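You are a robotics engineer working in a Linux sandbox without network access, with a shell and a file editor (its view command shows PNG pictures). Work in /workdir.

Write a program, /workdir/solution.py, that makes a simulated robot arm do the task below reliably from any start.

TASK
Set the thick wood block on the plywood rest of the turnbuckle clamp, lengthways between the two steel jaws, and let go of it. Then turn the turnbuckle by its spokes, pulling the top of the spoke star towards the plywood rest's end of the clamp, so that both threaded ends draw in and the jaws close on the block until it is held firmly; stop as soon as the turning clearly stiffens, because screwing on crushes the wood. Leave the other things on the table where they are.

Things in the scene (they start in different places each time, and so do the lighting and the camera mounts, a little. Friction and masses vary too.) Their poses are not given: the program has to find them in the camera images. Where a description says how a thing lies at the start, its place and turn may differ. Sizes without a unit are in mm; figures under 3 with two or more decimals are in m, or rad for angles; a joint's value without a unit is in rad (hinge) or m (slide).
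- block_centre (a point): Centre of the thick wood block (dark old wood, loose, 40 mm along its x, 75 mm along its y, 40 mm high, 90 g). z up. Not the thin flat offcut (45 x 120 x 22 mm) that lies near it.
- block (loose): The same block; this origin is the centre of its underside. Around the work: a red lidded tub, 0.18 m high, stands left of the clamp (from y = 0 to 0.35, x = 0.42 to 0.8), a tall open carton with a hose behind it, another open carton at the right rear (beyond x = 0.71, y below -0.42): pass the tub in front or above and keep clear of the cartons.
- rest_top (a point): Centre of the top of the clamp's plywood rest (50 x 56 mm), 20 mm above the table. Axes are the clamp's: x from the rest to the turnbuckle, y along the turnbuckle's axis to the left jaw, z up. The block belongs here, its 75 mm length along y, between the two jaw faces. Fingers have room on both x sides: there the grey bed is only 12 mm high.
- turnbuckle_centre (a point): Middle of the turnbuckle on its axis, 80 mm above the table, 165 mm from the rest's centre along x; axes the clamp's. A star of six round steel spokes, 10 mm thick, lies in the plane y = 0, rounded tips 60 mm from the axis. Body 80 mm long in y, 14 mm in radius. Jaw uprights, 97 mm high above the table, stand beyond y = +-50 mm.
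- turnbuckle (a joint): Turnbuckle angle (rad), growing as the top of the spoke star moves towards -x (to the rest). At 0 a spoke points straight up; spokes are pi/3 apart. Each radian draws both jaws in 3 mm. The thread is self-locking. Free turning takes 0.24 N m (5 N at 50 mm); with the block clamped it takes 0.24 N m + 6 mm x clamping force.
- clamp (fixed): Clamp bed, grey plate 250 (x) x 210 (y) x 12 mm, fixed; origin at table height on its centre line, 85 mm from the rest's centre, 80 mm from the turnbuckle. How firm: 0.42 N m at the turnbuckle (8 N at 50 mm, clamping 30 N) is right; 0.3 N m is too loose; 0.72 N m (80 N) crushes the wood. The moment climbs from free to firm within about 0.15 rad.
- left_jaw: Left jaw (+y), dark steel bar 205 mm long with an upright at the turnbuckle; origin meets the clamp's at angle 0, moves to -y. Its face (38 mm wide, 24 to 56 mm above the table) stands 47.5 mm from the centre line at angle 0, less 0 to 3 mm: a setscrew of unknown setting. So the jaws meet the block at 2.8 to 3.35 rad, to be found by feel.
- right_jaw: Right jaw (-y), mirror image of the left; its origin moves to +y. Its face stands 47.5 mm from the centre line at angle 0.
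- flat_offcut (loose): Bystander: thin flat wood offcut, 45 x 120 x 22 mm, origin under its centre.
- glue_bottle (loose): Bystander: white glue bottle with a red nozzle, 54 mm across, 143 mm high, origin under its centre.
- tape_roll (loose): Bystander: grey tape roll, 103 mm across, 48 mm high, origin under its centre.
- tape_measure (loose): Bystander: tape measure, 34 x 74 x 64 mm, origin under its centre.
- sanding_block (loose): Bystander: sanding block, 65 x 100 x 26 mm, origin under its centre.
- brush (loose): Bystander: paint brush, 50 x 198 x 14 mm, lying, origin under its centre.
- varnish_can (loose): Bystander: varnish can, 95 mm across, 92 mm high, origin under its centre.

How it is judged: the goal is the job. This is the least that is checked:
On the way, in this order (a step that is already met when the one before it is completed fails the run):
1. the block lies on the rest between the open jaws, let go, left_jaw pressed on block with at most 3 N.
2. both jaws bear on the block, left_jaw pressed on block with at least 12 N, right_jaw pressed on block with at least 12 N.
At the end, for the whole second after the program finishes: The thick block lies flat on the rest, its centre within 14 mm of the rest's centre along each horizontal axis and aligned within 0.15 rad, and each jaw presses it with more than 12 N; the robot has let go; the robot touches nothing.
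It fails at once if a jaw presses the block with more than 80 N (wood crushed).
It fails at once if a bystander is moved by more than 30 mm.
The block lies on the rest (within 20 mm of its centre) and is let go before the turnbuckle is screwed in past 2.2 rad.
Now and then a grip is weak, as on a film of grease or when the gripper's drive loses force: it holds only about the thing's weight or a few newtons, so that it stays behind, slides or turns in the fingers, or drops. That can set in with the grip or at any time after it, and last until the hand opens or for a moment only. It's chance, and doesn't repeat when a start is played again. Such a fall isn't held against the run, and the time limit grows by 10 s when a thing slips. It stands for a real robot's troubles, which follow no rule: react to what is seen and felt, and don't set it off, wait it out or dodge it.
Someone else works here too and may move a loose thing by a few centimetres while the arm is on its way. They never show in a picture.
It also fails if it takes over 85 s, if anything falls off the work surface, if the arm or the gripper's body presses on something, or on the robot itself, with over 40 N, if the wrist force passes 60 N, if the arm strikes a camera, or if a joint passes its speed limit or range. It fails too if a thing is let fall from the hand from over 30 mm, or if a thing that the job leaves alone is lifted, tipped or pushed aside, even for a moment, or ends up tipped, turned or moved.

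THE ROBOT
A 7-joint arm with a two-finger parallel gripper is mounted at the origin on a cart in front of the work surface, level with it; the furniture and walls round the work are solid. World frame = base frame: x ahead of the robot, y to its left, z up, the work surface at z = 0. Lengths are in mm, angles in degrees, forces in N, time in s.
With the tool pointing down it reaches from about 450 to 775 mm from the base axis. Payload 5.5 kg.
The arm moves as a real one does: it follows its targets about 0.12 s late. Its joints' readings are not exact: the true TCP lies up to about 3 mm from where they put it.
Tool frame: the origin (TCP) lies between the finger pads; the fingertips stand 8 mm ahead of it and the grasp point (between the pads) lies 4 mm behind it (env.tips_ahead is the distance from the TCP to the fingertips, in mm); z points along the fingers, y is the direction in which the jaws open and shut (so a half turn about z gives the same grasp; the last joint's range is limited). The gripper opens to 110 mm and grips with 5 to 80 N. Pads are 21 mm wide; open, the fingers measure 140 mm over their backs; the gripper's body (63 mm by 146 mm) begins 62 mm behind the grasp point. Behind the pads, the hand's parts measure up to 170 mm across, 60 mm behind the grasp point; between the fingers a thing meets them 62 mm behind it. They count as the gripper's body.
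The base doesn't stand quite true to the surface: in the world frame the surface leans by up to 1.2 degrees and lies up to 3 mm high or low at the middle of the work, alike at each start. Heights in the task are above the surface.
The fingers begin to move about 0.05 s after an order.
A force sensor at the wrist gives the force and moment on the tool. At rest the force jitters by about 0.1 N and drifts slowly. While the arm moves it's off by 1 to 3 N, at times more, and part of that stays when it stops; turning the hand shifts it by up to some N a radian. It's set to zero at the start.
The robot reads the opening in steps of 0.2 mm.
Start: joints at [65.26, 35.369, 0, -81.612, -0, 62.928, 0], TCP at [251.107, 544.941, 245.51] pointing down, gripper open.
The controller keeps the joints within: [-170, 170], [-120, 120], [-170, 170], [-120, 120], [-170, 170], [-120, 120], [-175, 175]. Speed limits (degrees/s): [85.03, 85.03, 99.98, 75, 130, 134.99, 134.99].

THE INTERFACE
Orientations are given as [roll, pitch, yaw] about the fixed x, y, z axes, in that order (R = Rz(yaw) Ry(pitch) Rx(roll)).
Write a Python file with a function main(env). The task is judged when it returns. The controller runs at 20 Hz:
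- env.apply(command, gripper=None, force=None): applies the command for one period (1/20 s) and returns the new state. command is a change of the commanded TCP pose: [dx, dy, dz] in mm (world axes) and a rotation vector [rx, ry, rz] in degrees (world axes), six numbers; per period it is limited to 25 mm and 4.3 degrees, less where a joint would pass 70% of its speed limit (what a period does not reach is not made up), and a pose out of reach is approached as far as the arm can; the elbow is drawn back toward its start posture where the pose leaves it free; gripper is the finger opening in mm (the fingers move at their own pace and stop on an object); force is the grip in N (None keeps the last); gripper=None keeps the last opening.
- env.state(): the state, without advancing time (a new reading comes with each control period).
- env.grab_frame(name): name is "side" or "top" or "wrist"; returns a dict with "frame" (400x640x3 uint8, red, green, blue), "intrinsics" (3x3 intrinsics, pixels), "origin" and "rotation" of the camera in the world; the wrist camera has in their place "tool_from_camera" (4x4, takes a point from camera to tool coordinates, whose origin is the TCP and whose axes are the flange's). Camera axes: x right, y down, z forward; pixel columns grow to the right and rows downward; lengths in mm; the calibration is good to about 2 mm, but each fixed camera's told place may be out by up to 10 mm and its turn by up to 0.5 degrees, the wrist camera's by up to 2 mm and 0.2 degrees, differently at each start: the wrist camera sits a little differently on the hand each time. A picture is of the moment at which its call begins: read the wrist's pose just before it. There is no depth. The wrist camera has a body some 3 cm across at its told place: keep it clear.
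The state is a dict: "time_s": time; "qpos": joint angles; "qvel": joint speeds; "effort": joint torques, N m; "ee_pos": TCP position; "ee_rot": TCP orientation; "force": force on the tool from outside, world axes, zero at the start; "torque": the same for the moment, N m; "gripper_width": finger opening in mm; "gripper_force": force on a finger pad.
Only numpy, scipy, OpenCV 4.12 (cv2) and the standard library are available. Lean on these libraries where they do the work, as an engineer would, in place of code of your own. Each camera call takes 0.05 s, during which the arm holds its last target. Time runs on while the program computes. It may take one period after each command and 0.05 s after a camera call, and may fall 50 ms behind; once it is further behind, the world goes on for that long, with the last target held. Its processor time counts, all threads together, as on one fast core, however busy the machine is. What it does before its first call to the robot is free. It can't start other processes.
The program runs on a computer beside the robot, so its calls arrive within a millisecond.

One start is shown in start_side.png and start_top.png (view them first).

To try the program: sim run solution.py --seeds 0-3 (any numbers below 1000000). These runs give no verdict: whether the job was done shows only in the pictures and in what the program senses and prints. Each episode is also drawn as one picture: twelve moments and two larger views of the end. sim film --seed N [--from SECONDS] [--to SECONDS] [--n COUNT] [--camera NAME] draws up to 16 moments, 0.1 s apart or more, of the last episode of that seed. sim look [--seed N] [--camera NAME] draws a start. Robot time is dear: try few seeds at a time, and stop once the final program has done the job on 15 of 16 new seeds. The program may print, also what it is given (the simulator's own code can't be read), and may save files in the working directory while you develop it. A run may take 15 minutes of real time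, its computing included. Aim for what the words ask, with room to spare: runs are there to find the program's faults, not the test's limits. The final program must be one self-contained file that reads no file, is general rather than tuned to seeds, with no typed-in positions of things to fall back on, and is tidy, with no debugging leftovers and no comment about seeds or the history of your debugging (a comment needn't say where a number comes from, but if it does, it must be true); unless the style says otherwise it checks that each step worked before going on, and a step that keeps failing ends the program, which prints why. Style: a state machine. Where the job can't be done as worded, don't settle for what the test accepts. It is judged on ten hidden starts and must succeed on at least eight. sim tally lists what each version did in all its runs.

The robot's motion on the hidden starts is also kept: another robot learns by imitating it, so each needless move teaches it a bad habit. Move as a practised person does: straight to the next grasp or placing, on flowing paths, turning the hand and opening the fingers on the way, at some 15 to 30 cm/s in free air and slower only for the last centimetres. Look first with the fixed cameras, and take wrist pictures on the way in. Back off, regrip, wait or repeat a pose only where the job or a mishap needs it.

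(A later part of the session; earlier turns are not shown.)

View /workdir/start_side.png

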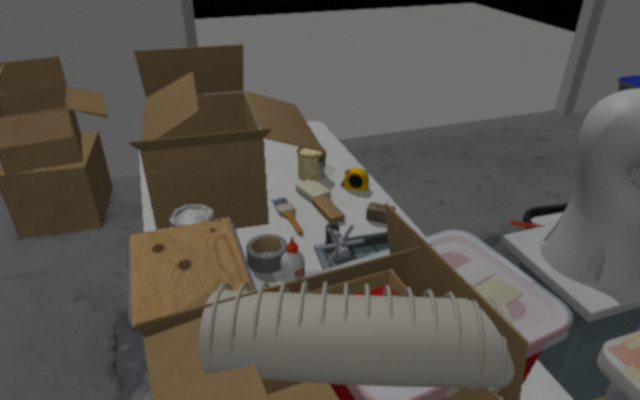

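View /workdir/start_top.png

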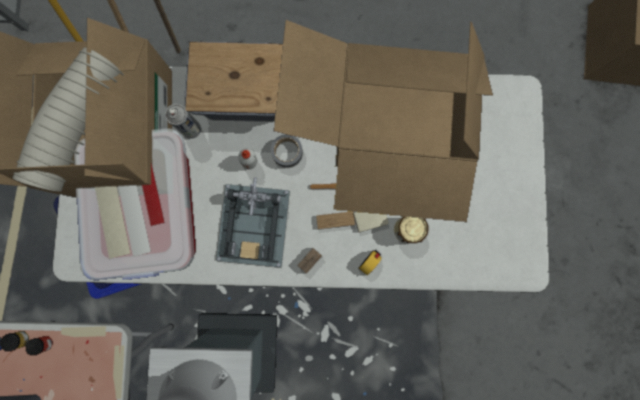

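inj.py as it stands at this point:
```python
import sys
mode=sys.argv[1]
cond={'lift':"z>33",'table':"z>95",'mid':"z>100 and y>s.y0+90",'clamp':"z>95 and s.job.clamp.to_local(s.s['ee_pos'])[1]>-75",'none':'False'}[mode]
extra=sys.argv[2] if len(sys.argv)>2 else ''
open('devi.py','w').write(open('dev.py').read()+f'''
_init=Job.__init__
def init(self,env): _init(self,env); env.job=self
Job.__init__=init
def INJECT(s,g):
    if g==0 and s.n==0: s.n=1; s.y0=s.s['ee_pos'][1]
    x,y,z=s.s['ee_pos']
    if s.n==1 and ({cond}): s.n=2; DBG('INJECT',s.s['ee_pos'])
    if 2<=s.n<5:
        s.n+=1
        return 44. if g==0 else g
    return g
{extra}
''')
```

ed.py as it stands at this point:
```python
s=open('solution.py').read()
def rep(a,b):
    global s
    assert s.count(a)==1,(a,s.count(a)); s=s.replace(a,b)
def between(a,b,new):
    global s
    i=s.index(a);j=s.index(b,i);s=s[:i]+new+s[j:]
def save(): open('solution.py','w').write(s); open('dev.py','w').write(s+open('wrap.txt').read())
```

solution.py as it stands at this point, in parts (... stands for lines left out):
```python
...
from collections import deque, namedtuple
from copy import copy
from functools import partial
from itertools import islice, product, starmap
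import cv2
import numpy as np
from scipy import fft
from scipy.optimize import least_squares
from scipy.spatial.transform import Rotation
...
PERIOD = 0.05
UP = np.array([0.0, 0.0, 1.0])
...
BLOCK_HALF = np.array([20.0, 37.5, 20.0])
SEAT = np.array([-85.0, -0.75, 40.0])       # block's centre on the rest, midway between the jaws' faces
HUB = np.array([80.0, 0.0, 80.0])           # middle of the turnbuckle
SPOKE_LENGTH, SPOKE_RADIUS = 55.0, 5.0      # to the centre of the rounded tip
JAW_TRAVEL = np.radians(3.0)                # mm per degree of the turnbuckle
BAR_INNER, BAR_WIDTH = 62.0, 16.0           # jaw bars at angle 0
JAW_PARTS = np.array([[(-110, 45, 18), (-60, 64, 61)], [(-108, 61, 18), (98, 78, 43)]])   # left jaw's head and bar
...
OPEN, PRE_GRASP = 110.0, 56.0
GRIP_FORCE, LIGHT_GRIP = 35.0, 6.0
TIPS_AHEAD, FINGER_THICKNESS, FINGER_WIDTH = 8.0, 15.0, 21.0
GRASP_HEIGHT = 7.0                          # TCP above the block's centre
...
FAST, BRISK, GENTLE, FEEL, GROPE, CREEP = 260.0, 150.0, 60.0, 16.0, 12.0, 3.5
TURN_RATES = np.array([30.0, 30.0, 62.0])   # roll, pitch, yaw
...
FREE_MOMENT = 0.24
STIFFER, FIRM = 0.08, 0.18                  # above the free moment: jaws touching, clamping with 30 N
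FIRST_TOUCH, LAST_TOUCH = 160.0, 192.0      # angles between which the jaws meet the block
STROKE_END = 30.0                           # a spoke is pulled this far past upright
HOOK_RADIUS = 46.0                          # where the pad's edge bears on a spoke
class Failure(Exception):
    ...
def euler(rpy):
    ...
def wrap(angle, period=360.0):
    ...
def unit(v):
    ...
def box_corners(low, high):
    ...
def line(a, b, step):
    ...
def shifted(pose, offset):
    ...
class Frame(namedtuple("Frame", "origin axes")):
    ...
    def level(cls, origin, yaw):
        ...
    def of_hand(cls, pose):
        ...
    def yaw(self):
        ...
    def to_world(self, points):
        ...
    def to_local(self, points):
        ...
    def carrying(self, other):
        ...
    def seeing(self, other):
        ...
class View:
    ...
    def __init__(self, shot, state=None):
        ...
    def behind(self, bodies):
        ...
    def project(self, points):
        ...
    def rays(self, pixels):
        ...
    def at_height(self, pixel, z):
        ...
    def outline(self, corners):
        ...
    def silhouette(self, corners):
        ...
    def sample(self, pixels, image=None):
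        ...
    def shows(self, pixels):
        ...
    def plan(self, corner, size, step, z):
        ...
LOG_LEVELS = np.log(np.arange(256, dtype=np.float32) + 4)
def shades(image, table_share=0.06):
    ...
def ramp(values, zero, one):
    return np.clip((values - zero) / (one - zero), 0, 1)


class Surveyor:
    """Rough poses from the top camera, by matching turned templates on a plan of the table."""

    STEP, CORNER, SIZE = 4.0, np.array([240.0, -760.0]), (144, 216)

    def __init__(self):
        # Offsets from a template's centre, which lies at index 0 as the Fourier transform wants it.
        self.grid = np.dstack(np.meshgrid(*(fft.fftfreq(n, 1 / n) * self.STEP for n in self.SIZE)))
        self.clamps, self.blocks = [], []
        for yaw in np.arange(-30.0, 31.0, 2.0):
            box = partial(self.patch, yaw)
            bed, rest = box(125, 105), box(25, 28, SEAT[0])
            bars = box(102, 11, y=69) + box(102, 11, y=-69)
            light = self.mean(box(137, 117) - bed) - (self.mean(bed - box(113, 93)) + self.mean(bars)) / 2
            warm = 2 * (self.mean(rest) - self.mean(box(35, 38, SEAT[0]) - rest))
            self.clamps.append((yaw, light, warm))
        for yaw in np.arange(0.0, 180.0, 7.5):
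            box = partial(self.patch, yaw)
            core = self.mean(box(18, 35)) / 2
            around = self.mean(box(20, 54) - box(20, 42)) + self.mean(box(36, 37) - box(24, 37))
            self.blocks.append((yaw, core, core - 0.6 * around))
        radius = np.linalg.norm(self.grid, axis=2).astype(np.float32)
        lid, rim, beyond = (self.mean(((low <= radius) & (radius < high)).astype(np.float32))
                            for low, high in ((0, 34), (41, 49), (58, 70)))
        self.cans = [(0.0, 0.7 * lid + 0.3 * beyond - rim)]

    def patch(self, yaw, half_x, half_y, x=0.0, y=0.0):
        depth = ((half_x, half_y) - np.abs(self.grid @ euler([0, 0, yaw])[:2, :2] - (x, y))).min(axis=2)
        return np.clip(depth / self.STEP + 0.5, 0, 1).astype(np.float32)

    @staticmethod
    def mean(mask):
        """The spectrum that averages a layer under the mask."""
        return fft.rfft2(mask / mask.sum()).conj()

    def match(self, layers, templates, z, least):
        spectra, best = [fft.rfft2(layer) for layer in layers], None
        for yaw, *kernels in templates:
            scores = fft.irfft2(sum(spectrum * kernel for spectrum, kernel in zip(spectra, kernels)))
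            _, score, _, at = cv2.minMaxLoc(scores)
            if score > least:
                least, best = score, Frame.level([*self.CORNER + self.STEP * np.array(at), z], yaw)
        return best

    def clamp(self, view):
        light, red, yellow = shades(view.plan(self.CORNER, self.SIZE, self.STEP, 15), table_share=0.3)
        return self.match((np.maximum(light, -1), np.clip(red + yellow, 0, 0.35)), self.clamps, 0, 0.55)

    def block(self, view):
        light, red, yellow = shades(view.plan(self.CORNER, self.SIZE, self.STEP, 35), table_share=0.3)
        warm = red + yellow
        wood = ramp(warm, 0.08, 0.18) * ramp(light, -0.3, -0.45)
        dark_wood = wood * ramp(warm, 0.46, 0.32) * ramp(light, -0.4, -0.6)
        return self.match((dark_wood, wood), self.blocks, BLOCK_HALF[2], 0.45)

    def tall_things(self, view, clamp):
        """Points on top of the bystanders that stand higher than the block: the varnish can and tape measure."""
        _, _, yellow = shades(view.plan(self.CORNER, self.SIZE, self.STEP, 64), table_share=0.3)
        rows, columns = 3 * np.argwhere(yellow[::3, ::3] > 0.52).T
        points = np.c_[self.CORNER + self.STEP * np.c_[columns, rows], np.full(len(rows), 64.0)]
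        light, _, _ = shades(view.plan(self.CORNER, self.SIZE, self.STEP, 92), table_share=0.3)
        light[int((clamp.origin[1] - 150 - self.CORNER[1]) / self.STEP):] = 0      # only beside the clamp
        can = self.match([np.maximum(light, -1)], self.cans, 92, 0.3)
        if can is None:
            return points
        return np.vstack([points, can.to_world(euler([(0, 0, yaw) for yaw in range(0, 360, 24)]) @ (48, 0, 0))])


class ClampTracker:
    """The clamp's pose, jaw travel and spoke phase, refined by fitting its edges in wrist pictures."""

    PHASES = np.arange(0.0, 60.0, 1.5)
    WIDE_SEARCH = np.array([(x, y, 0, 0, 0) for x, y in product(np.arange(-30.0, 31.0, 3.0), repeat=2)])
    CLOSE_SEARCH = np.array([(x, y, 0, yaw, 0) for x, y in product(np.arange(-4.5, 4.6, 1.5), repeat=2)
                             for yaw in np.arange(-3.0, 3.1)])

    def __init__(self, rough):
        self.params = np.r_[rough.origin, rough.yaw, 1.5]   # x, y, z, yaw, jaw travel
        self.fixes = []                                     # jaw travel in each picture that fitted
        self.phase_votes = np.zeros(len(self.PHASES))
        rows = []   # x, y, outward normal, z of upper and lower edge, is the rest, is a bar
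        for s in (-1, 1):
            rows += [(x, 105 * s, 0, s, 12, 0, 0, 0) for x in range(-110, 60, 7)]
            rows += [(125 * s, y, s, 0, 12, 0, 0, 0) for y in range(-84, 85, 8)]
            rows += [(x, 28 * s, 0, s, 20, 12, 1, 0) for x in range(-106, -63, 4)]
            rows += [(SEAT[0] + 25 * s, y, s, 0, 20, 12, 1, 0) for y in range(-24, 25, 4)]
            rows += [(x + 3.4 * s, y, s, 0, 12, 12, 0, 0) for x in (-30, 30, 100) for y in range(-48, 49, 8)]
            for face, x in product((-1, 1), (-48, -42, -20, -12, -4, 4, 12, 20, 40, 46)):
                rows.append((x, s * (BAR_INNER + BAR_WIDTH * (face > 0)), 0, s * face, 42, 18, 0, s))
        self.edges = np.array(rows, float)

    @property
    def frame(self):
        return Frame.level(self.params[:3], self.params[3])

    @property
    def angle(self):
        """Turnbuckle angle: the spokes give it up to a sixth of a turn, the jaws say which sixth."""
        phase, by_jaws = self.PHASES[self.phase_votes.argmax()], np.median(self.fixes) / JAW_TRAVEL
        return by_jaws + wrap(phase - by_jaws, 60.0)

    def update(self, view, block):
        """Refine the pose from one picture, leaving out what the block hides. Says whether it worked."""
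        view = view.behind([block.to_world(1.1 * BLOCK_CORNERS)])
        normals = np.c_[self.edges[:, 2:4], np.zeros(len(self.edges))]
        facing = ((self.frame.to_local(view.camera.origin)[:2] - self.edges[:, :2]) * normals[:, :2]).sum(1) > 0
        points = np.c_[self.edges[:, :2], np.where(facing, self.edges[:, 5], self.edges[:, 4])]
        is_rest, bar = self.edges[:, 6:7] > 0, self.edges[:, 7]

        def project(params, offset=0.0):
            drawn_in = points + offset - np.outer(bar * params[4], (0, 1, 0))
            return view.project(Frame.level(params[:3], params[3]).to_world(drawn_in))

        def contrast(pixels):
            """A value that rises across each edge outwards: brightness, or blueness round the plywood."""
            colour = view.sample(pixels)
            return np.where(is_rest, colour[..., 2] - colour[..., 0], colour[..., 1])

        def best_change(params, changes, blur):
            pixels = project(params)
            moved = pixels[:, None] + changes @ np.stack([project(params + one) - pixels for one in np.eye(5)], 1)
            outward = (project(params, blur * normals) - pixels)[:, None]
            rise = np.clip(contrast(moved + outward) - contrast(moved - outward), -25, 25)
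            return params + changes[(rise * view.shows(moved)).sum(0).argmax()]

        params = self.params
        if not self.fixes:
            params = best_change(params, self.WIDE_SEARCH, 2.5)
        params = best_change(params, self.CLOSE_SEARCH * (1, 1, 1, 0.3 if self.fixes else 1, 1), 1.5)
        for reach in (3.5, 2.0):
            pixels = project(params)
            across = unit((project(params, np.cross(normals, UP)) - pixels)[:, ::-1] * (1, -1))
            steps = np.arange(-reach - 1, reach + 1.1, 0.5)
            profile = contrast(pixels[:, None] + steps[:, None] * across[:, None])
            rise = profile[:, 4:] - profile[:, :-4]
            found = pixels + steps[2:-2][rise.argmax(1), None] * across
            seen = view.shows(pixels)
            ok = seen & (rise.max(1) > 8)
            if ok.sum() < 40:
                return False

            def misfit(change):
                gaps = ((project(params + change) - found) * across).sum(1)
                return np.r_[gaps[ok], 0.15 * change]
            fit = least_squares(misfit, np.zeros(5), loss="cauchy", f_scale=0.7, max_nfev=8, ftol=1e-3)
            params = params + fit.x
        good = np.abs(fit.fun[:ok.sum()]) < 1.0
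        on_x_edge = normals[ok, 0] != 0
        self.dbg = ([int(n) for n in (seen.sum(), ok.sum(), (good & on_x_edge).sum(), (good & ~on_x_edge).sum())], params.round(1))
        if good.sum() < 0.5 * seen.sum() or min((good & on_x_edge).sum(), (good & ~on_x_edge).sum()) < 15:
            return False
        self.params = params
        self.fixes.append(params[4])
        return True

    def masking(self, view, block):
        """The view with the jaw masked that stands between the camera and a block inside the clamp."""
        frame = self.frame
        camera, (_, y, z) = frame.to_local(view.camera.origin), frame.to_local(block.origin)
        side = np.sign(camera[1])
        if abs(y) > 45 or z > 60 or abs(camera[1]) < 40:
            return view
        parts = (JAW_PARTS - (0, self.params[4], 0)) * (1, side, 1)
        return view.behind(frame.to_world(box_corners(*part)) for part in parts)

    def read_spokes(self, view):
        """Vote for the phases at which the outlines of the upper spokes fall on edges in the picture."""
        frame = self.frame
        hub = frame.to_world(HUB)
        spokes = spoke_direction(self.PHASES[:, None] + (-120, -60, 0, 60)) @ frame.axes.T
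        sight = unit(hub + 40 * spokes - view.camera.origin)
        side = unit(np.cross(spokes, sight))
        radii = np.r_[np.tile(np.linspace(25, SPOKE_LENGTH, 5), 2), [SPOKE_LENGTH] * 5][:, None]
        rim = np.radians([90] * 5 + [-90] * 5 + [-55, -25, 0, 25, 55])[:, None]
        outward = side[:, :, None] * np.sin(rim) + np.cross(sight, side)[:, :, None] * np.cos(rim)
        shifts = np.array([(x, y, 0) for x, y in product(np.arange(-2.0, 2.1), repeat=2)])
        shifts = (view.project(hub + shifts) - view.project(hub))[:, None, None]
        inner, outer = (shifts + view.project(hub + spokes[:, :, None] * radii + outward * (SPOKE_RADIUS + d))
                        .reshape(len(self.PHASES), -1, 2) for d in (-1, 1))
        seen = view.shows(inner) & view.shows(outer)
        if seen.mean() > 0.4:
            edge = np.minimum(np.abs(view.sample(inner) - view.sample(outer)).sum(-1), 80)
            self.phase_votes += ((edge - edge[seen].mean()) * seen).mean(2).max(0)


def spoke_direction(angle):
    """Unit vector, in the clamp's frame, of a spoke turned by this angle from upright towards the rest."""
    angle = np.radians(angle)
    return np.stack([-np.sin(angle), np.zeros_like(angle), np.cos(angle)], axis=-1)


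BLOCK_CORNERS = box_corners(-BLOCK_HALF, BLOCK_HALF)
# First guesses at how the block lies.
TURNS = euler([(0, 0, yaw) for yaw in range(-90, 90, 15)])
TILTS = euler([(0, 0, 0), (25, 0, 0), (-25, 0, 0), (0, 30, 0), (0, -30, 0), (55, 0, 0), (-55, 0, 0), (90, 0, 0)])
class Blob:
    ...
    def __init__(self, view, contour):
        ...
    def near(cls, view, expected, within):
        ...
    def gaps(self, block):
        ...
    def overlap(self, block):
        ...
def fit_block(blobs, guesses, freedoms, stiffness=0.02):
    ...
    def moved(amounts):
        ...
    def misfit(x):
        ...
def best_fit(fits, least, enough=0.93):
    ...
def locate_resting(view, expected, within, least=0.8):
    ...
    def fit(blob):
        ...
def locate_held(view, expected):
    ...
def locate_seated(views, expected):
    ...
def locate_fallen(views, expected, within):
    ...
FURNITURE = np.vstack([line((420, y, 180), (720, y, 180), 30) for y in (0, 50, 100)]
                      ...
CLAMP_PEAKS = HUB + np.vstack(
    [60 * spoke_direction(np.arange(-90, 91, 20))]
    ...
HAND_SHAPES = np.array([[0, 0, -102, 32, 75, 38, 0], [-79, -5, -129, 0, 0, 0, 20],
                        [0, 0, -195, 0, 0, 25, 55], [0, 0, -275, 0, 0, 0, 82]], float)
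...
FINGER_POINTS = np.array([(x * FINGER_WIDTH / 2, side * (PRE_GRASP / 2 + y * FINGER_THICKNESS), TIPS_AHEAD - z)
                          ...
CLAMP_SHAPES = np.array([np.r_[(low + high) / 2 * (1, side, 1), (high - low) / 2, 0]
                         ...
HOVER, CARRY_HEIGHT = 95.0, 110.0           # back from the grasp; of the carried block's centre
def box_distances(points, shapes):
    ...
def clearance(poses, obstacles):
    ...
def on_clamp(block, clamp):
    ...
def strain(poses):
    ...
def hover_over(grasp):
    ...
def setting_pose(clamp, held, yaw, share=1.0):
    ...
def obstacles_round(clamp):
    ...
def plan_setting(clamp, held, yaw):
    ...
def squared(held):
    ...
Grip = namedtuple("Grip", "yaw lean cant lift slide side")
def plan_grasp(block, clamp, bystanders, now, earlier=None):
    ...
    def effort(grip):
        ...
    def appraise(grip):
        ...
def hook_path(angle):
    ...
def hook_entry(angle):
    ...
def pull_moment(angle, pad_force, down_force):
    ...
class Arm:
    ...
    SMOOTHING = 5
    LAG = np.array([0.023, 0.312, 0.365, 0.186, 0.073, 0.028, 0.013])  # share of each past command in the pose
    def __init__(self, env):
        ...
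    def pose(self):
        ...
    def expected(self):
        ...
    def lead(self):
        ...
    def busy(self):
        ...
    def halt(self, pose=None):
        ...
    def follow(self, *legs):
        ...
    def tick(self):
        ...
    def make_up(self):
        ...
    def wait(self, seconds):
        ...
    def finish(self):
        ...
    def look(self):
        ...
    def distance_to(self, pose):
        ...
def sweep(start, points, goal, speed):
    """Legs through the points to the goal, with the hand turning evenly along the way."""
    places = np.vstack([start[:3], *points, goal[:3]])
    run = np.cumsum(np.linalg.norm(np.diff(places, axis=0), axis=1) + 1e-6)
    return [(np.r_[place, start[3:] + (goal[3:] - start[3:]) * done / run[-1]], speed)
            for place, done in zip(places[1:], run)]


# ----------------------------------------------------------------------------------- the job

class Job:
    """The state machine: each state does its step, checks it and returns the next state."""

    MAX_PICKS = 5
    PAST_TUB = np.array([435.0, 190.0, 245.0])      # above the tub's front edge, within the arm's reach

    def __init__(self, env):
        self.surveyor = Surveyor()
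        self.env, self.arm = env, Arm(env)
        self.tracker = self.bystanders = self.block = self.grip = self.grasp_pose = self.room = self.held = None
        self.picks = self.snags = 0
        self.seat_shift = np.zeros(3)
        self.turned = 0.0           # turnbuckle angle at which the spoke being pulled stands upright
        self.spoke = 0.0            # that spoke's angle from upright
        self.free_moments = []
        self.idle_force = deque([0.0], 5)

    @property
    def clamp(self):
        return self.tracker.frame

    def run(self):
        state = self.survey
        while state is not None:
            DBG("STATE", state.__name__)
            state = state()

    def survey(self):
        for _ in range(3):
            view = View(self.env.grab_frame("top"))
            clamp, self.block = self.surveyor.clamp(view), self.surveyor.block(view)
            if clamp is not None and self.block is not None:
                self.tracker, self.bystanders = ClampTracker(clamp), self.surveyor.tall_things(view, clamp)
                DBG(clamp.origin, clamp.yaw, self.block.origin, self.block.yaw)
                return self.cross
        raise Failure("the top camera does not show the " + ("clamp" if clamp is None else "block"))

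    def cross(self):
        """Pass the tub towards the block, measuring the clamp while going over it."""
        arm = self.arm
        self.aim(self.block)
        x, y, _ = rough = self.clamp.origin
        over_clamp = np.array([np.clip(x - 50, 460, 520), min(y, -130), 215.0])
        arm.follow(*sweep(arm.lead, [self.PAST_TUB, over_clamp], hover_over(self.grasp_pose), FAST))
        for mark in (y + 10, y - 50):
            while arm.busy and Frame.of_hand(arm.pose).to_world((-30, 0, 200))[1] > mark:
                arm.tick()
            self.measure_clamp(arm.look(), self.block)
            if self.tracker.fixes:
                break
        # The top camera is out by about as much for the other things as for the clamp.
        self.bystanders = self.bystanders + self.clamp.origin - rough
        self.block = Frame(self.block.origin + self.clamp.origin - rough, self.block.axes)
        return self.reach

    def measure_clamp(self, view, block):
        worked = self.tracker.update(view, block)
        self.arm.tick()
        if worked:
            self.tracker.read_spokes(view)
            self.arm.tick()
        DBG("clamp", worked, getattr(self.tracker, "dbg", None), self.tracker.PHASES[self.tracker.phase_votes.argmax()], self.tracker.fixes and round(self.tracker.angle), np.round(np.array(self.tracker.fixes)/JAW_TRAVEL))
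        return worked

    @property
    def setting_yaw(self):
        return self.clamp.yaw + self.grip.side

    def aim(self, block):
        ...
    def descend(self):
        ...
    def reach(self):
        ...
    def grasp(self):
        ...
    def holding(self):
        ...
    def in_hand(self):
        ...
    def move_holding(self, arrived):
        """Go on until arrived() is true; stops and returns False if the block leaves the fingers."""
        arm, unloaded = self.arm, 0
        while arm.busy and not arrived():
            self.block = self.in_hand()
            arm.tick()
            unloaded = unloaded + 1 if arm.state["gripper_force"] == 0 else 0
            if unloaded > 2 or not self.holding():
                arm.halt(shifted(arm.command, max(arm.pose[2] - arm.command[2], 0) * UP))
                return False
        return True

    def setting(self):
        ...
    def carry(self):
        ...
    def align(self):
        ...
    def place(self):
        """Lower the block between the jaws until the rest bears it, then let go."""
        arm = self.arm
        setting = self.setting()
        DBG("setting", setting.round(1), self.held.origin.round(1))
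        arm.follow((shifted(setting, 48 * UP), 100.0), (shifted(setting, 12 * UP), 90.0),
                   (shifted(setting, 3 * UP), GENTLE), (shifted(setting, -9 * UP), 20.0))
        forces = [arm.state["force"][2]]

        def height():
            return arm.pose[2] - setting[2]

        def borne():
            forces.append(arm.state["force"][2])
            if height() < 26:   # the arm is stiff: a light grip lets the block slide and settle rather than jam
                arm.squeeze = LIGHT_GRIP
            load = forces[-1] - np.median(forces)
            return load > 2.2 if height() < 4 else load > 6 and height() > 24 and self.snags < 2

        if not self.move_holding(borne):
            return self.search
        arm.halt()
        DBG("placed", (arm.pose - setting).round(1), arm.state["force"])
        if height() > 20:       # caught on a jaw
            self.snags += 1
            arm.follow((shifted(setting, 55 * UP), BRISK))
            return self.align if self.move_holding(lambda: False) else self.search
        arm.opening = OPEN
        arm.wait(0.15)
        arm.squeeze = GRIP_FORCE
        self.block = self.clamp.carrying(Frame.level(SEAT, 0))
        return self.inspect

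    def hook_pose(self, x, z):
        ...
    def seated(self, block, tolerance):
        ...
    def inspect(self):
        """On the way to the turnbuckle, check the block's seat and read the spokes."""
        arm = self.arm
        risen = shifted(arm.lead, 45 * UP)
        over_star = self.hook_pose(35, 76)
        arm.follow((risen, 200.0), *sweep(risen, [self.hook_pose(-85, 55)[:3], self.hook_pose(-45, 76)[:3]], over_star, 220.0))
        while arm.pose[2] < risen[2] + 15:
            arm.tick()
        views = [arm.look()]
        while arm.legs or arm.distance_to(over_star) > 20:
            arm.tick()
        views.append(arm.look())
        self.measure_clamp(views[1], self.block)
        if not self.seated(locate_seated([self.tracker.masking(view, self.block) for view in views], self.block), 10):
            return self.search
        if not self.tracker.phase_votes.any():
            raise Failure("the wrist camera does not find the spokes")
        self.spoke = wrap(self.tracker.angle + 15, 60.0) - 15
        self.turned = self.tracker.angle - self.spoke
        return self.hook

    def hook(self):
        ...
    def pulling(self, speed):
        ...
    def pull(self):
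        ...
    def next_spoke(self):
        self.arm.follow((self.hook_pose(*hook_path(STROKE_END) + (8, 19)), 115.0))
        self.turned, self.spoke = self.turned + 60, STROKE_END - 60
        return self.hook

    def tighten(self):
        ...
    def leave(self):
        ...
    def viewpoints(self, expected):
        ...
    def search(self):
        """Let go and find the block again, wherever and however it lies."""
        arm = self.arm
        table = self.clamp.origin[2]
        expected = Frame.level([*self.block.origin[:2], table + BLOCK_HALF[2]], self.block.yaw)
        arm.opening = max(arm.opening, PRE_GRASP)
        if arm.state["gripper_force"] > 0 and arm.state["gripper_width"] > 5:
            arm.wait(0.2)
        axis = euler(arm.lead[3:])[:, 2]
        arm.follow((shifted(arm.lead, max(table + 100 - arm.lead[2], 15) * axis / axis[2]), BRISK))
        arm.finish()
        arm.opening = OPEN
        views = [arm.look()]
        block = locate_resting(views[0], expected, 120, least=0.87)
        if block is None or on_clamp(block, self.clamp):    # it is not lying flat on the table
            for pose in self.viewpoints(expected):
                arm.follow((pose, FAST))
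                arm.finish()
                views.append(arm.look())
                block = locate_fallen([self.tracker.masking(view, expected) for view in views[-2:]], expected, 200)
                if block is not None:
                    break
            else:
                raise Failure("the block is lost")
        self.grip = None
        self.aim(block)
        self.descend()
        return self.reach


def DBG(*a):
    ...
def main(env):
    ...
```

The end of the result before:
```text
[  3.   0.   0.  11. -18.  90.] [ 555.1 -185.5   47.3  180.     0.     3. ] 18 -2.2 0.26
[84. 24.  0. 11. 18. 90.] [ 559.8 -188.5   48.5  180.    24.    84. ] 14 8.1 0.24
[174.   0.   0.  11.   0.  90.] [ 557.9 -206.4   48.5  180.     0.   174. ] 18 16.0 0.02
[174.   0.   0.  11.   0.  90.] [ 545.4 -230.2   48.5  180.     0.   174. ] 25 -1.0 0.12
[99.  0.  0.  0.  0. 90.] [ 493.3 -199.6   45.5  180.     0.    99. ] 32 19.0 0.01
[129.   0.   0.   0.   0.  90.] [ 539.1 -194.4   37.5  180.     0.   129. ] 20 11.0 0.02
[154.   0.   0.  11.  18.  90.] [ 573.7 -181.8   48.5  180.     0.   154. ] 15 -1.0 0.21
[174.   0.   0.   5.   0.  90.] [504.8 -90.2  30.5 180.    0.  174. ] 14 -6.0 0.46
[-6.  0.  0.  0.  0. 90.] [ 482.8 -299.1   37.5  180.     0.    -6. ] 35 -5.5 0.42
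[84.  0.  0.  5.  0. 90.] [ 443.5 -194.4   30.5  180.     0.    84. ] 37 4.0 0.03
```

```bash
cd /workdir && python3 inj.py clamp && sim run devi.py --seeds 5
```

```text
seed 5: ran (27.25 s, 0.15 s of it while the program computed)
  peaks (forces smoothed over 0.04 s; joint_speed as a share of its limit): {'wrist_N': 18.21, 'joint_speed': 0.62}
  printed:
    Block clamped; the turnbuckle stands at 168 degrees.
    d/r_9222775828 T=25.9 slow: [(3.45, 79), (7.7, 68), (8.95, 148), (15.7, 100), (18.4, 96)]
    0.00 [ 572. -208.    0.] -6.000000000000001 [ 448. -424.   20.] 52.50000000000001
    0.00 plan [ 448.  -424.    27.   180.     0.   142.5] 90 35
    3.50 clamp True ([245, 224, 84, 111], array([ 577.8, -208.5,   -1.5,   -6. ,    3.1])) 58.5 58 [60.]
    4.05 plan [ 449.8 -428.8   25.5  180.     0.   141.3] 90 35
    4.40 plan [ 449.9 -428.2   25.5  180.     0.   140.7] 90 35
    4.80 plan [ 449.7 -427.8   25.5  180.     0.   140.7] 90 35
    5.85 grip 39.93 34.97903287410736 [ 1.21 -0.12  7.25]
    7.10 INJECT [ 481.67 -262.02  115.62]
    8.65 plan [ 556.3 -186.9   47.3  180.     0.     2.5] 90 17
    8.95 plan [ 557.  -187.4   47.3  180.     0.     3. ] 90 17
    10.05 plan [ 555.2 -186.2   47.3  180.     0.     3. ] 90 18
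    10.70 plan [ 554.1 -185.6   47.3  180.     0.     3.3] 90 18
    13.75 grip 39.688 34.98700797557831 [-0.22 -2.94 -0.66]
    15.80 clamp True ([170, 143, 62, 59], array([ 575.7, -209.8,   -0.9,   -6.1,    3.3])) 58.5 58 [60. 63.]
    15.80 setting [ 489.7 -219.6   61.3  180.    -0.    83.9] [18.1 -0.6 22.2]
    16.85 placed [ 0.1 -0.  -0.5 -0.   0.  -0. ] [-1.01 -2.96 11.59]
    18.35 clamp True ([202, 156, 46, 71], array([ 575.1, -208.5,   -2. ,   -5.9,    3.2])) 58.5 58 [60. 63. 61.]
    18.35 seat [ 0.7 -0.8  0.8] -0.7 0.01
    25.90 seat [0.5 2.1 1.1] 0.2 0.0
seed 5 drawn, picture: /workdir/pics/film_22_5.png
1 run
```

```bash
cd /workdir && python3 inj.py clamp && sim run devi.py --seeds 7; python3 inj.py mid && sim run devi.py --seeds 6
```

```text
seed 7: ran (27.1 s)
  peaks (forces smoothed over 0.04 s; joint_speed as a share of its limit): {'wrist_N': 11.69, 'joint_speed': 0.65}
  printed:
    Block clamped; the turnbuckle stands at 180 degrees.
    d/r_9222853560 T=25.8 slow: [(3.75, 78), (7.45, 176), (12.7, 68), (15.45, 108)]
    0.00 [ 592. -184.    0.] -6.000000000000001 [ 464. -328.   20.] 67.5
    0.00 plan [ 464.  -328.    27.   180.     0.   157.5] 90 34
    3.40 clamp True ([225, 212, 69, 107], array([ 595. , -186. ,   -1.3,   -7.2,    0.9])) 55.5 -4 [16.]
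    3.75 plan [ 462.7 -330.4   25.7  180.     0.   160.1] 90 35
    4.05 plan [ 463.4 -329.7   25.7  180.     0.   159.1] 90 35
    4.45 plan [ 463.5 -329.4   25.7  180.     0.   159.6] 90 35
    5.50 grip 39.93 34.99872922897339 [-2.35 -0.3   8.1 ]
    6.80 INJECT [ 490.4  -241.79  115.8 ]
    7.35 plan [ 440.6 -208.3   25.7  180.     0.    85.9] 90 31
    7.75 plan [ 395.9 -228.8   25.7  180.     0.    87.2] 90 32
    8.35 plan [ 397.6 -229.2   25.7  180.     0.    87.2] 90 32
    11.50 grip 39.93 34.9901282787323 [-2.22 -1.68  3.06]
    12.80 clamp True ([174, 145, 56, 69], array([ 595.9, -187.3,   -0.7,   -7.4,    0.9])) 58.5 -2 [16. 18.]
    12.80 setting [ 510.5 -177.2   44.6  180.     0.    82.6] [0.3 1.  5.4]
    13.85 placed [-0.1  0.  -0.5  0.  -0.   0. ] [-5.32 -1.   12.43]
    15.40 clamp True ([202, 157, 66, 80], array([ 595.1, -186.3,   -0.3,   -7.3,    0.7])) 13.5 14 [16. 18. 14.]
    15.40 seat [ 0.9 -1.5  1.2] 0.7 -0.03
    25.75 seat [ 0.1  3.4 -0.4] -0.1 0.0
seed 7 drawn, picture: /workdir/pics/film_23_7.png
1 run
seed 6: ran (24.57 s, 0.07 s of it while the program computed)
  peaks (forces smoothed over 0.04 s; joint_speed as a share of its limit): {'wrist_N': 9.67, 'joint_speed': 0.63}
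  printed:
    Block clamped; the turnbuckle stands at 170 degrees.
    d/r_9222933856 T=23.1 slow: [(0.1, 68), (3.3, 136), (4.15, 108), (4.5, 84), (15.55, 133)]
    0.00 [ 584. -148.    0.] -6.000000000000001 [ 476. -472.   20.] 119.99999999999999
    0.00 plan [ 476. -472.   27.  180.    0.  210.] 270 18
    3.35 clamp True ([253, 231, 85, 111], array([ 590. , -146.8,    0.3,   -6.1,    3.6])) 6.0 66 [68.]
    4.15 plan [ 477.8 -471.4   27.3  180.     0.   209.2] 270 16
    4.50 plan [ 478.  -469.8   27.3  180.     0.   208.7] 270 15
    4.90 plan [ 477.5 -469.9   27.3  180.     0.   208.6] 270 16
    5.95 grip 39.93 35.00099837779999 [-0.23  0.76  5.76]
    6.90 INJECT [ 485.64 -376.14  117.  ]
    7.40 plan [ 455.6 -312.3   27.3  180.     0.   220. ] 270 35
    7.55 plan [ 455.5 -312.4   27.3  180.     0.   220.2] 270 35
    8.25 plan [ 455.6 -312.9   27.3  180.     0.   219.9] 270 35
    11.40 grip 39.93 34.99247968196869 [ 0.34 -0.41  2.18]
    12.90 clamp True ([192, 163, 59, 79], array([ 590.2, -146.3,    0.8,   -5.9,    3.4])) 6.0 66 [68. 64.]
    12.90 setting [ 505.3 -139.3   47.4  180.    -0.   264.1] [-1.1 -0.1  6.6]
    13.95 placed [-0.   0.  -0.9 -0.   0.  -0. ] [-0.59 -1.89  7.55]
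    15.50 clamp True ([203, 158, 66, 81], array([ 589.4, -145.1,    0.5,   -6.1,    3.4])) 4.5 64 [68. 64. 65.]
    15.50 seat [ 1.  -0.8  0.4] 0.1 0.0
    23.15 seat [ 0.3 -4.7  0.3] -0.8 0.0
seed 6 drawn, picture: /workdir/pics/film_24_6.png
1 run
```

```bash
cd /workdir && cat > t22.py <<'E'
from solution import *
import pickle,re,sys,glob
np.set_printoptions(precision=1,suppress=True,linewidth=250)
ims=[]
for fn in sorted(glob.glob('d/r_*.pkl'))[7:]:
    o=pickle.load(open(fn,'rb'));tx=o['txt'];print(fn)
    for l in tx:
        if ' clamp True' in l:
            t=float(l.split()[0]);n,s,f=[x for x in o['frames'] if x[1]['time_s']<t-.01][-1] if 0 else [x for x in o['frames'] if x[1]['time_s']<t+.01][-1];v=View(f,s)
            l0=l.split('))')[0];c=np.array(re.findall(r'-?\d+\.?\d*',l0[l0.rindex('['):]),float)
            T=ClampTracker(Frame.level(c[:3],c[3]));T.params=c;T.read_spokes(v);p=T.phase_votes
            far=np.abs(wrap(T.PHASES-T.PHASES[p.argmax()],60))>7
            print('  t%.1f jaws %.0f phase %.1f peak %.1f second %.1f at %.1f min %.1f'%(t,c[4]/JAW_TRAVEL,T.PHASES[p.argmax()],p.max(),p[far].max(),T.PHASES[far][p[far].argmax()],p.min()),T.frame.to_local(v.camera.origin))
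            if '9222853560' in fn: ims.append(v.image[...,::-1]); print(p)
cv2.imwrite('m.png',np.hstack(ims))
E
python3 t22.py
```

View /workdir/m.png

```text
d/r_9221618063.pkl
  t3.1 jaws 74 phase 0.0 peak 0.0 second 0.0 at 7.5 min 0.0 [-35.1  24.2 348.1]
  t8.0 jaws 78 phase 6.0 peak 10.6 second 10.5 at 13.5 min -0.5 [-89.4 -86.3 238.6]
  t10.5 jaws 78 phase 10.5 peak 36.4 second 8.3 at 21.0 min -1.8 [ 39.4 -79.6 292.6]
d/r_9221677830.pkl
  t3.5 jaws 13 phase 22.5 peak 17.3 second 16.6 at 13.5 min -2.4 [ 12.5  35.  340.7]
d/r_9221877634.pkl
  t3.5 jaws 74 phase 16.5 peak 34.6 second 10.6 at 24.0 min -4.6 [-118.3  135.2  313.3]
  t7.5 jaws 74 phase 15.0 peak 15.4 second 8.2 at 54.0 min -1.0 [-76.9 106.  210.9]
  t10.1 jaws 71 phase 18.0 peak 29.2 second 11.2 at 10.5 min -1.1 [ 47.5  82.3 291.7]
d/r_9221949184.pkl
  t3.5 jaws 13 phase 22.5 peak 17.3 second 16.6 at 13.5 min -2.4 [ 12.5  35.  340.7]
  t8.0 jaws 19 phase 12.0 peak 10.4 second 8.0 at 58.5 min -2.3 [-78.7  71.7 236.4]
  t10.6 jaws 13 phase 13.5 peak 26.5 second 19.9 at 6.0 min -4.1 [ 46.9  78.1 293.7]
d/r_9222021256.pkl
  t3.4 jaws 61 phase 3.0 peak 37.7 second 12.9 at 55.5 min -5.0 [-93.2 182.7 303.5]
  t9.5 jaws 61 phase 58.5 peak 11.9 second 6.9 at 24.0 min 1.1 [-78.7 -11.6 259.4]
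  t12.3 jaws 63 phase 1.5 peak 27.9 second 12.5 at 9.0 min 0.0 [ 48.8  68.7 297.5]
d/r_9222084967.pkl
  t3.5 jaws 46 phase 48.0 peak 16.6 second 12.4 at 37.5 min 5.5 [-10.   -5.5 355.4]
  t8.1 jaws 44 phase 51.0 peak 13.1 second 12.3 at 40.5 min -1.3 [-88.5 -46.3 253.9]
  t10.6 jaws 48 phase 45.0 peak 30.3 second 11.8 at 52.5 min 0.5 [ 38.8 -76.2 297.1]
d/r_9222254662.pkl
  t3.3 jaws 74 phase 13.5 peak 15.1 second 13.0 at 39.0 min 4.9 [  7.2  -9.  355.5]
  t9.8 jaws 74 phase 9.0 peak 10.5 second 9.1 at 57.0 min -1.6 [-86.5 -63.7 246.4]
  t12.3 jaws 67 phase 12.0 peak 26.4 second 16.1 at 19.5 min -2.3 [ 39.6 -78.1 294.9]
d/r_9222325062.pkl
  t3.2 jaws 48 phase 43.5 peak 34.4 second 18.1 at 51.0 min -8.1 [-36.8 102.7 327.3]
  t10.5 jaws 48 phase 43.5 peak 15.9 second 12.3 at 51.0 min -4.5 [-77.   72.  237.1]
  t13.5 jaws 48 phase 46.5 peak 34.3 second 15.6 at 39.0 min -3.5 [ 46.9  83.  290.2]
d/r_9222369440.pkl
  t3.5 jaws 59 phase 58.5 peak 12.9 second 12.3 at 9.0 min 0.9 [ 15.  -16.3 343.4]
d/r_9222626606.pkl
  t3.5 jaws 59 phase 58.5 peak 12.9 second 12.3 at 9.0 min 0.9 [ 15.  -16.3 343.4]
d/r_9222775828.pkl
  t3.5 jaws 59 phase 58.5 peak 12.9 second 12.3 at 9.0 min 0.9 [ 15.  -16.3 343.4]
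  t15.8 jaws 63 phase 55.5 peak 18.9 second 12.5 at 3.0 min -2.8 [-88.7 -95.1 258.9]
  t18.4 jaws 61 phase 58.5 peak 28.7 second 10.4 at 49.5 min -3.4 [ 38.4 -80.2 294.1]
d/r_9222853560.pkl
  t3.4 jaws 17 phase 58.5 peak 9.7 second 6.3 at 6.0 min 2.9 [ -1.6  -3.3 342.8]
[5.5 5.7 6.2 6.2 6.3 6.2 6.1 6.1 6.  6.1 5.2 5.3 5.  3.7 4.4 3.  2.9 3.9 4.6 4.4 4.3 3.4 3.5 3.6 3.7 3.9 4.4 4.7 4.4 4.5 4.2 4.2 3.4 3.9 5.  7.3 9.4 9.7 9.  9.7]
  t12.8 jaws 17 phase 12.0 peak 7.5 second 7.2 at 49.5 min 0.6 [-96.4 -82.6 242.4]
[4.9 2.7 0.7 2.7 5.2 5.5 5.3 6.3 7.5 6.3 6.5 5.5 1.3 1.6 1.2 0.6 2.6 3.7 1.6 3.3 4.  3.7 3.2 1.6 0.9 2.5 2.7 3.7 4.2 3.3 4.4 6.  4.9 7.2 3.9 4.1 4.  5.5 6.6 6.7]
  t15.4 jaws 13 phase 13.5 peak 35.8 second 16.5 at 6.0 min -5.9 [ 38.3 -79.8 292.6]
[ 5.3  5.8 10.4 12.3 16.5 21.3 21.9 30.7 34.3 35.8 30.2 20.7 15.8 16.3 15.2 12.4  7.8  5.2  0.9 -1.2 -2.7 -3.6 -2.5 -2.3 -0.5  0.9  1.3 -0.9 -1.5 -0.2 -0.5 -1.8 -2.6 -2.8 -4.3 -5.9 -5.  -3.7 -1.1 -0.6]
d/r_9222933856.pkl
  t3.4 jaws 69 phase 6.0 peak 18.4 second 11.5 at 58.5 min -2.1 [-13.6  30.1 338.7]
  t12.9 jaws 65 phase 6.0 peak 12.1 second 11.3 at 57.0 min -0.9 [-78.6  68.8 242.9]
  t15.5 jaws 65 phase 4.5 peak 32.0 second 14.2 at 12.0 min -4.5 [ 48.6  77.8 293.3]
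```

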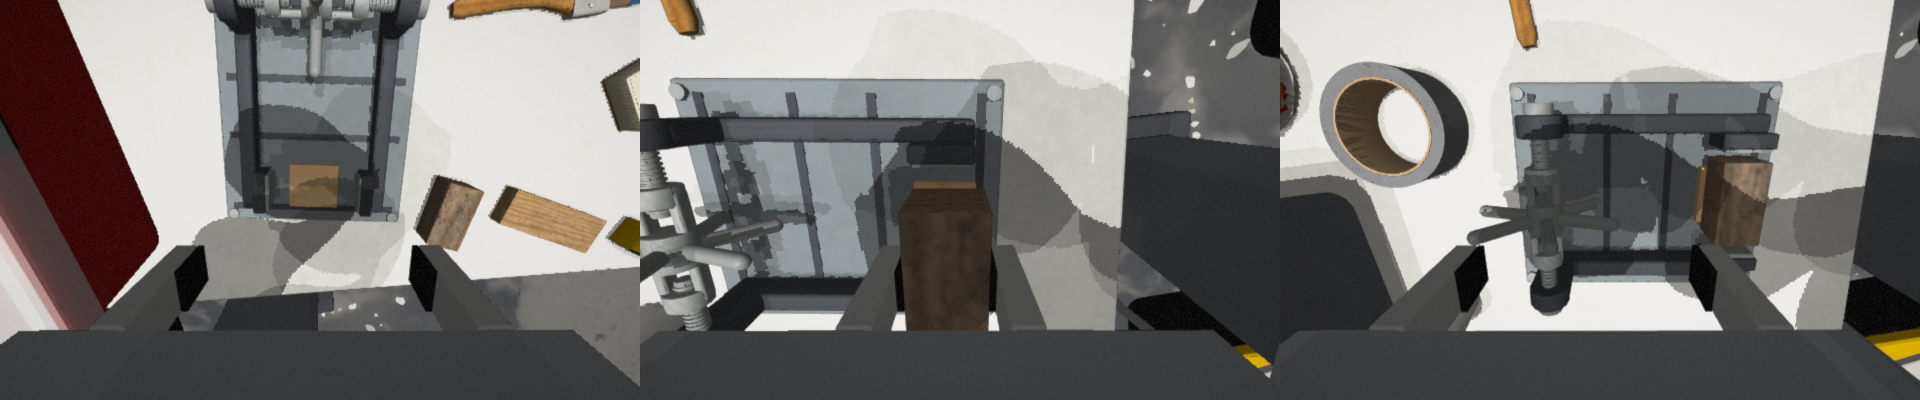

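```bash
cd /workdir && python3 - <<'E'
from ed import *
rep('''"""The clamp's pose, jaw travel and spoke phase, refined by fitting its edges in wrist pictures."""''','''"""The clamp's pose and jaw travel, refined by fitting its edges in wrist pictures."""''')
rep("        self.phase_votes = np.zeros(len(self.PHASES))\n","")
between("    @property\n    def angle(self):","    def update(self, view, block)","")
rep('''    def read_spokes(self, view):
        """Vote for the phases at which the outlines of the upper spokes fall on edges in the picture."""
''','''    def read_angle(self, view):
        """The turnbuckle's angle, or None if the spokes are not in view.

        The phase at which the upper spokes' outlines fall on edges in the picture gives it up to
        a sixth of a turn; the jaws' travel says which sixth.
        """
''')
between("        if seen.mean() > 0.4:","\n\ndef spoke_direction","""        if seen.mean() < 0.4:
            return None
        edge = np.minimum(np.abs(view.sample(inner) - view.sample(outer)).sum(-1), 80)
        scores = ((edge - edge[seen].mean()) * seen).mean(2).max(0)
        by_jaws = np.median(self.fixes) / JAW_TRAVEL
        offsets = wrap(self.PHASES - by_jaws, 60.0)
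        return by_jaws + offsets[(scores - (offsets / 8) ** 2).argmax()]
""")
between("    def measure_clamp(","    @property\n    def setting_yaw",'''    def measure_clamp(self, view, block):
        self.tracker.update(view, block)
        DBG("clamp", bool(self.tracker.fixes), getattr(self.tracker, "dbg", None), np.round(np.array(self.tracker.fixes)/JAW_TRAVEL))
        self.arm.tick()

''')
rep('''leaving out what the block hides. Says whether it worked."""''','''leaving out what the block hides; a poor fit is ignored."""''')
rep("""            if ok.sum() < 40:
                return False
""","""            if ok.sum() < 40:
                return
""")
between("        if good.sum() < 0.5 * seen.sum() or","    def masking","""        if good.sum() >= 0.5 * seen.sum() and min((good & on_x_edge).sum(), (good & ~on_x_edge).sum()) >= 15:
            self.params = params
            self.fixes.append(params[4])

""")
between("        if not self.seated(locate_seated(","        return self.hook\n","""        angle = self.tracker.read_angle(views[1])
        DBG("angle", angle)
        arm.tick()
        views = [self.tracker.masking(view, self.block) for view in views]
        if not self.seated(locate_seated(views, self.block), 10):
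            return self.search
        if angle is None:
            raise Failure("the wrist camera does not find the spokes")
        self.spoke = wrap(angle + 15, 60.0) - 15
        self.turned = angle - self.spoke
""")
rep("""        self.block = self.clamp.carrying(Frame.level(SEAT, 0))
        return self.inspect
""","""        return self.inspect
""")
rep("""        risen = shifted(arm.lead, 45 * UP)
        over_star = self.hook_pose(35, 76)
        arm.follow((risen, 200.0), *sweep(risen, [self.hook_pose(-85, 55)[:3], self.hook_pose(-45, 76)[:3]], over_star, 220.0))
        while arm.pose[2] < risen[2] + 15:
            arm.tick()
""","""        self.block, self.dropped = self.clamp.carrying(Frame.level(SEAT, 0)), False
        above_block = self.block.origin[2] + 52
        risen = shifted(arm.lead, max(above_block - arm.lead[2], 0) * UP)
        arc, over_star = [self.hook_pose(-85, 55)[:3], self.hook_pose(-45, 76)[:3]], self.hook_pose(35, 76)
        arm.follow((risen, 200.0), *sweep(risen, arc if arm.lead[2] < arc[0][2] else [], over_star, 220.0))
        while arm.pose[2] < above_block + 15:
            arm.tick()
""")
rep("""                arm.halt(shifted(arm.command, max(arm.pose[2] - arm.command[2], 0) * UP))
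""","""                arm.halt(shifted(arm.command, max(arm.pose[2] - arm.command[2], 0) * UP))
                self.dropped = True
""")
rep("""        self.picks = self.snags = 0
""","""        self.picks = self.snags = 0
        self.dropped = False        # the block has left the fingers, and has not been inspected since
""")
rep("""        self.grip = None
        self.aim(block)
""","""        if self.dropped and self.seated(block, 6):      # it fell into place
            return self.inspect
        self.grip = None
        self.aim(block)
""")
save()
E
python3 - <<'E'
s=open('/workdir/inj.py').read()
s=s.replace("'none':","'place':\"z<90 and abs(s.job.clamp.to_local(s.s['ee_pos'])[1])<20\",'none':")
open('/workdir/inj.py','w').write(s)
E
python3 inj.py place && sim run devi.py --seeds 10
```

```text
seed 10: stopped at 8.42 s: the force at the wrist passed 60 N (8.42 s)
  peaks (forces smoothed over 0.04 s; joint_speed as a share of its limit): {'wrist_N': 66.35, 'joint_speed': 0.67}
  printed:
    rm.tick()
        ~~~~~~~~^^
      File "/workdir/devi.py", line 757, in tick
        self.state = self.env.apply(share * step, gripper=self.opening, force=self.squeeze)
                     ~~~~~~~~~~~~~~^^^^^^^^^^^^^^^^^^^^^^^^^^^^^^^^^^^^^^^^^^^^^^^^^^^^^^^^
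      File "/workdir/devi.py", line 1194, in apply
        s.s = s.env.apply(c, gripper=gripper, force=force); s.log.append((np.array(c), gripper, s.s, cpu)); s.cpu=_t.process_time(); return s.s
              ~~~~~~~~~~~^^^^^^^^^^^^^^^^^^^^^^^^^^^^^^^^^
    Over: ended
    
    d/r_9223014953 T=8.4 slow: [(0.1, 103), (3.4, 77), (4.15, 94)]
    0.00 [ 508. -208.    0.] -8.0 [ 516. -476.   20.] 59.99999999999999
    0.00 plan [ 516. -476.   27.  180.   16.  150.] 90 17
    3.30 clamp True ([260, 239, 74, 112], array([ 509.3, -213.2,   -2.2,   -9.2,    2.2])) [42.]
    4.15 plan [ 518.  -481.7   24.8  180.    16.   146.2] 90 16
    4.50 plan [ 518.6 -480.6   24.8  180.    16.   146.3] 90 16
    4.95 plan [ 518.5 -480.4   24.8  180.    16.   146.4] 90 16
    6.00 grip 39.93 34.991392493247986 [-0.23  3.16  6.82]
    7.80 clamp True ([142, 117, 47, 48], array([ 511.9, -215.1,   -1.4,   -9.2,    2.4])) [42. 45.]
    7.85 setting [ 426.2 -201.9   44.3  180.    16.    80.8] [1.5 1.8 5.5]
    8.20 INJECT [ 426.08 -201.6    89.1 ]
    8.40 placed [ 0.1 -0.1 27.  -0.   0.   0. ] [ 0.18  6.99 72.14]
    Exception ignored in: <_io.TextIOWrapper mode='rw' encoding='UTF-8'>
    Traceback (most recent call last):
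    BrokenPipeError: [Errno 32] Broken pipe
seed 10 drawn, picture: /workdir/pics/film_25_10.png
1 run
```

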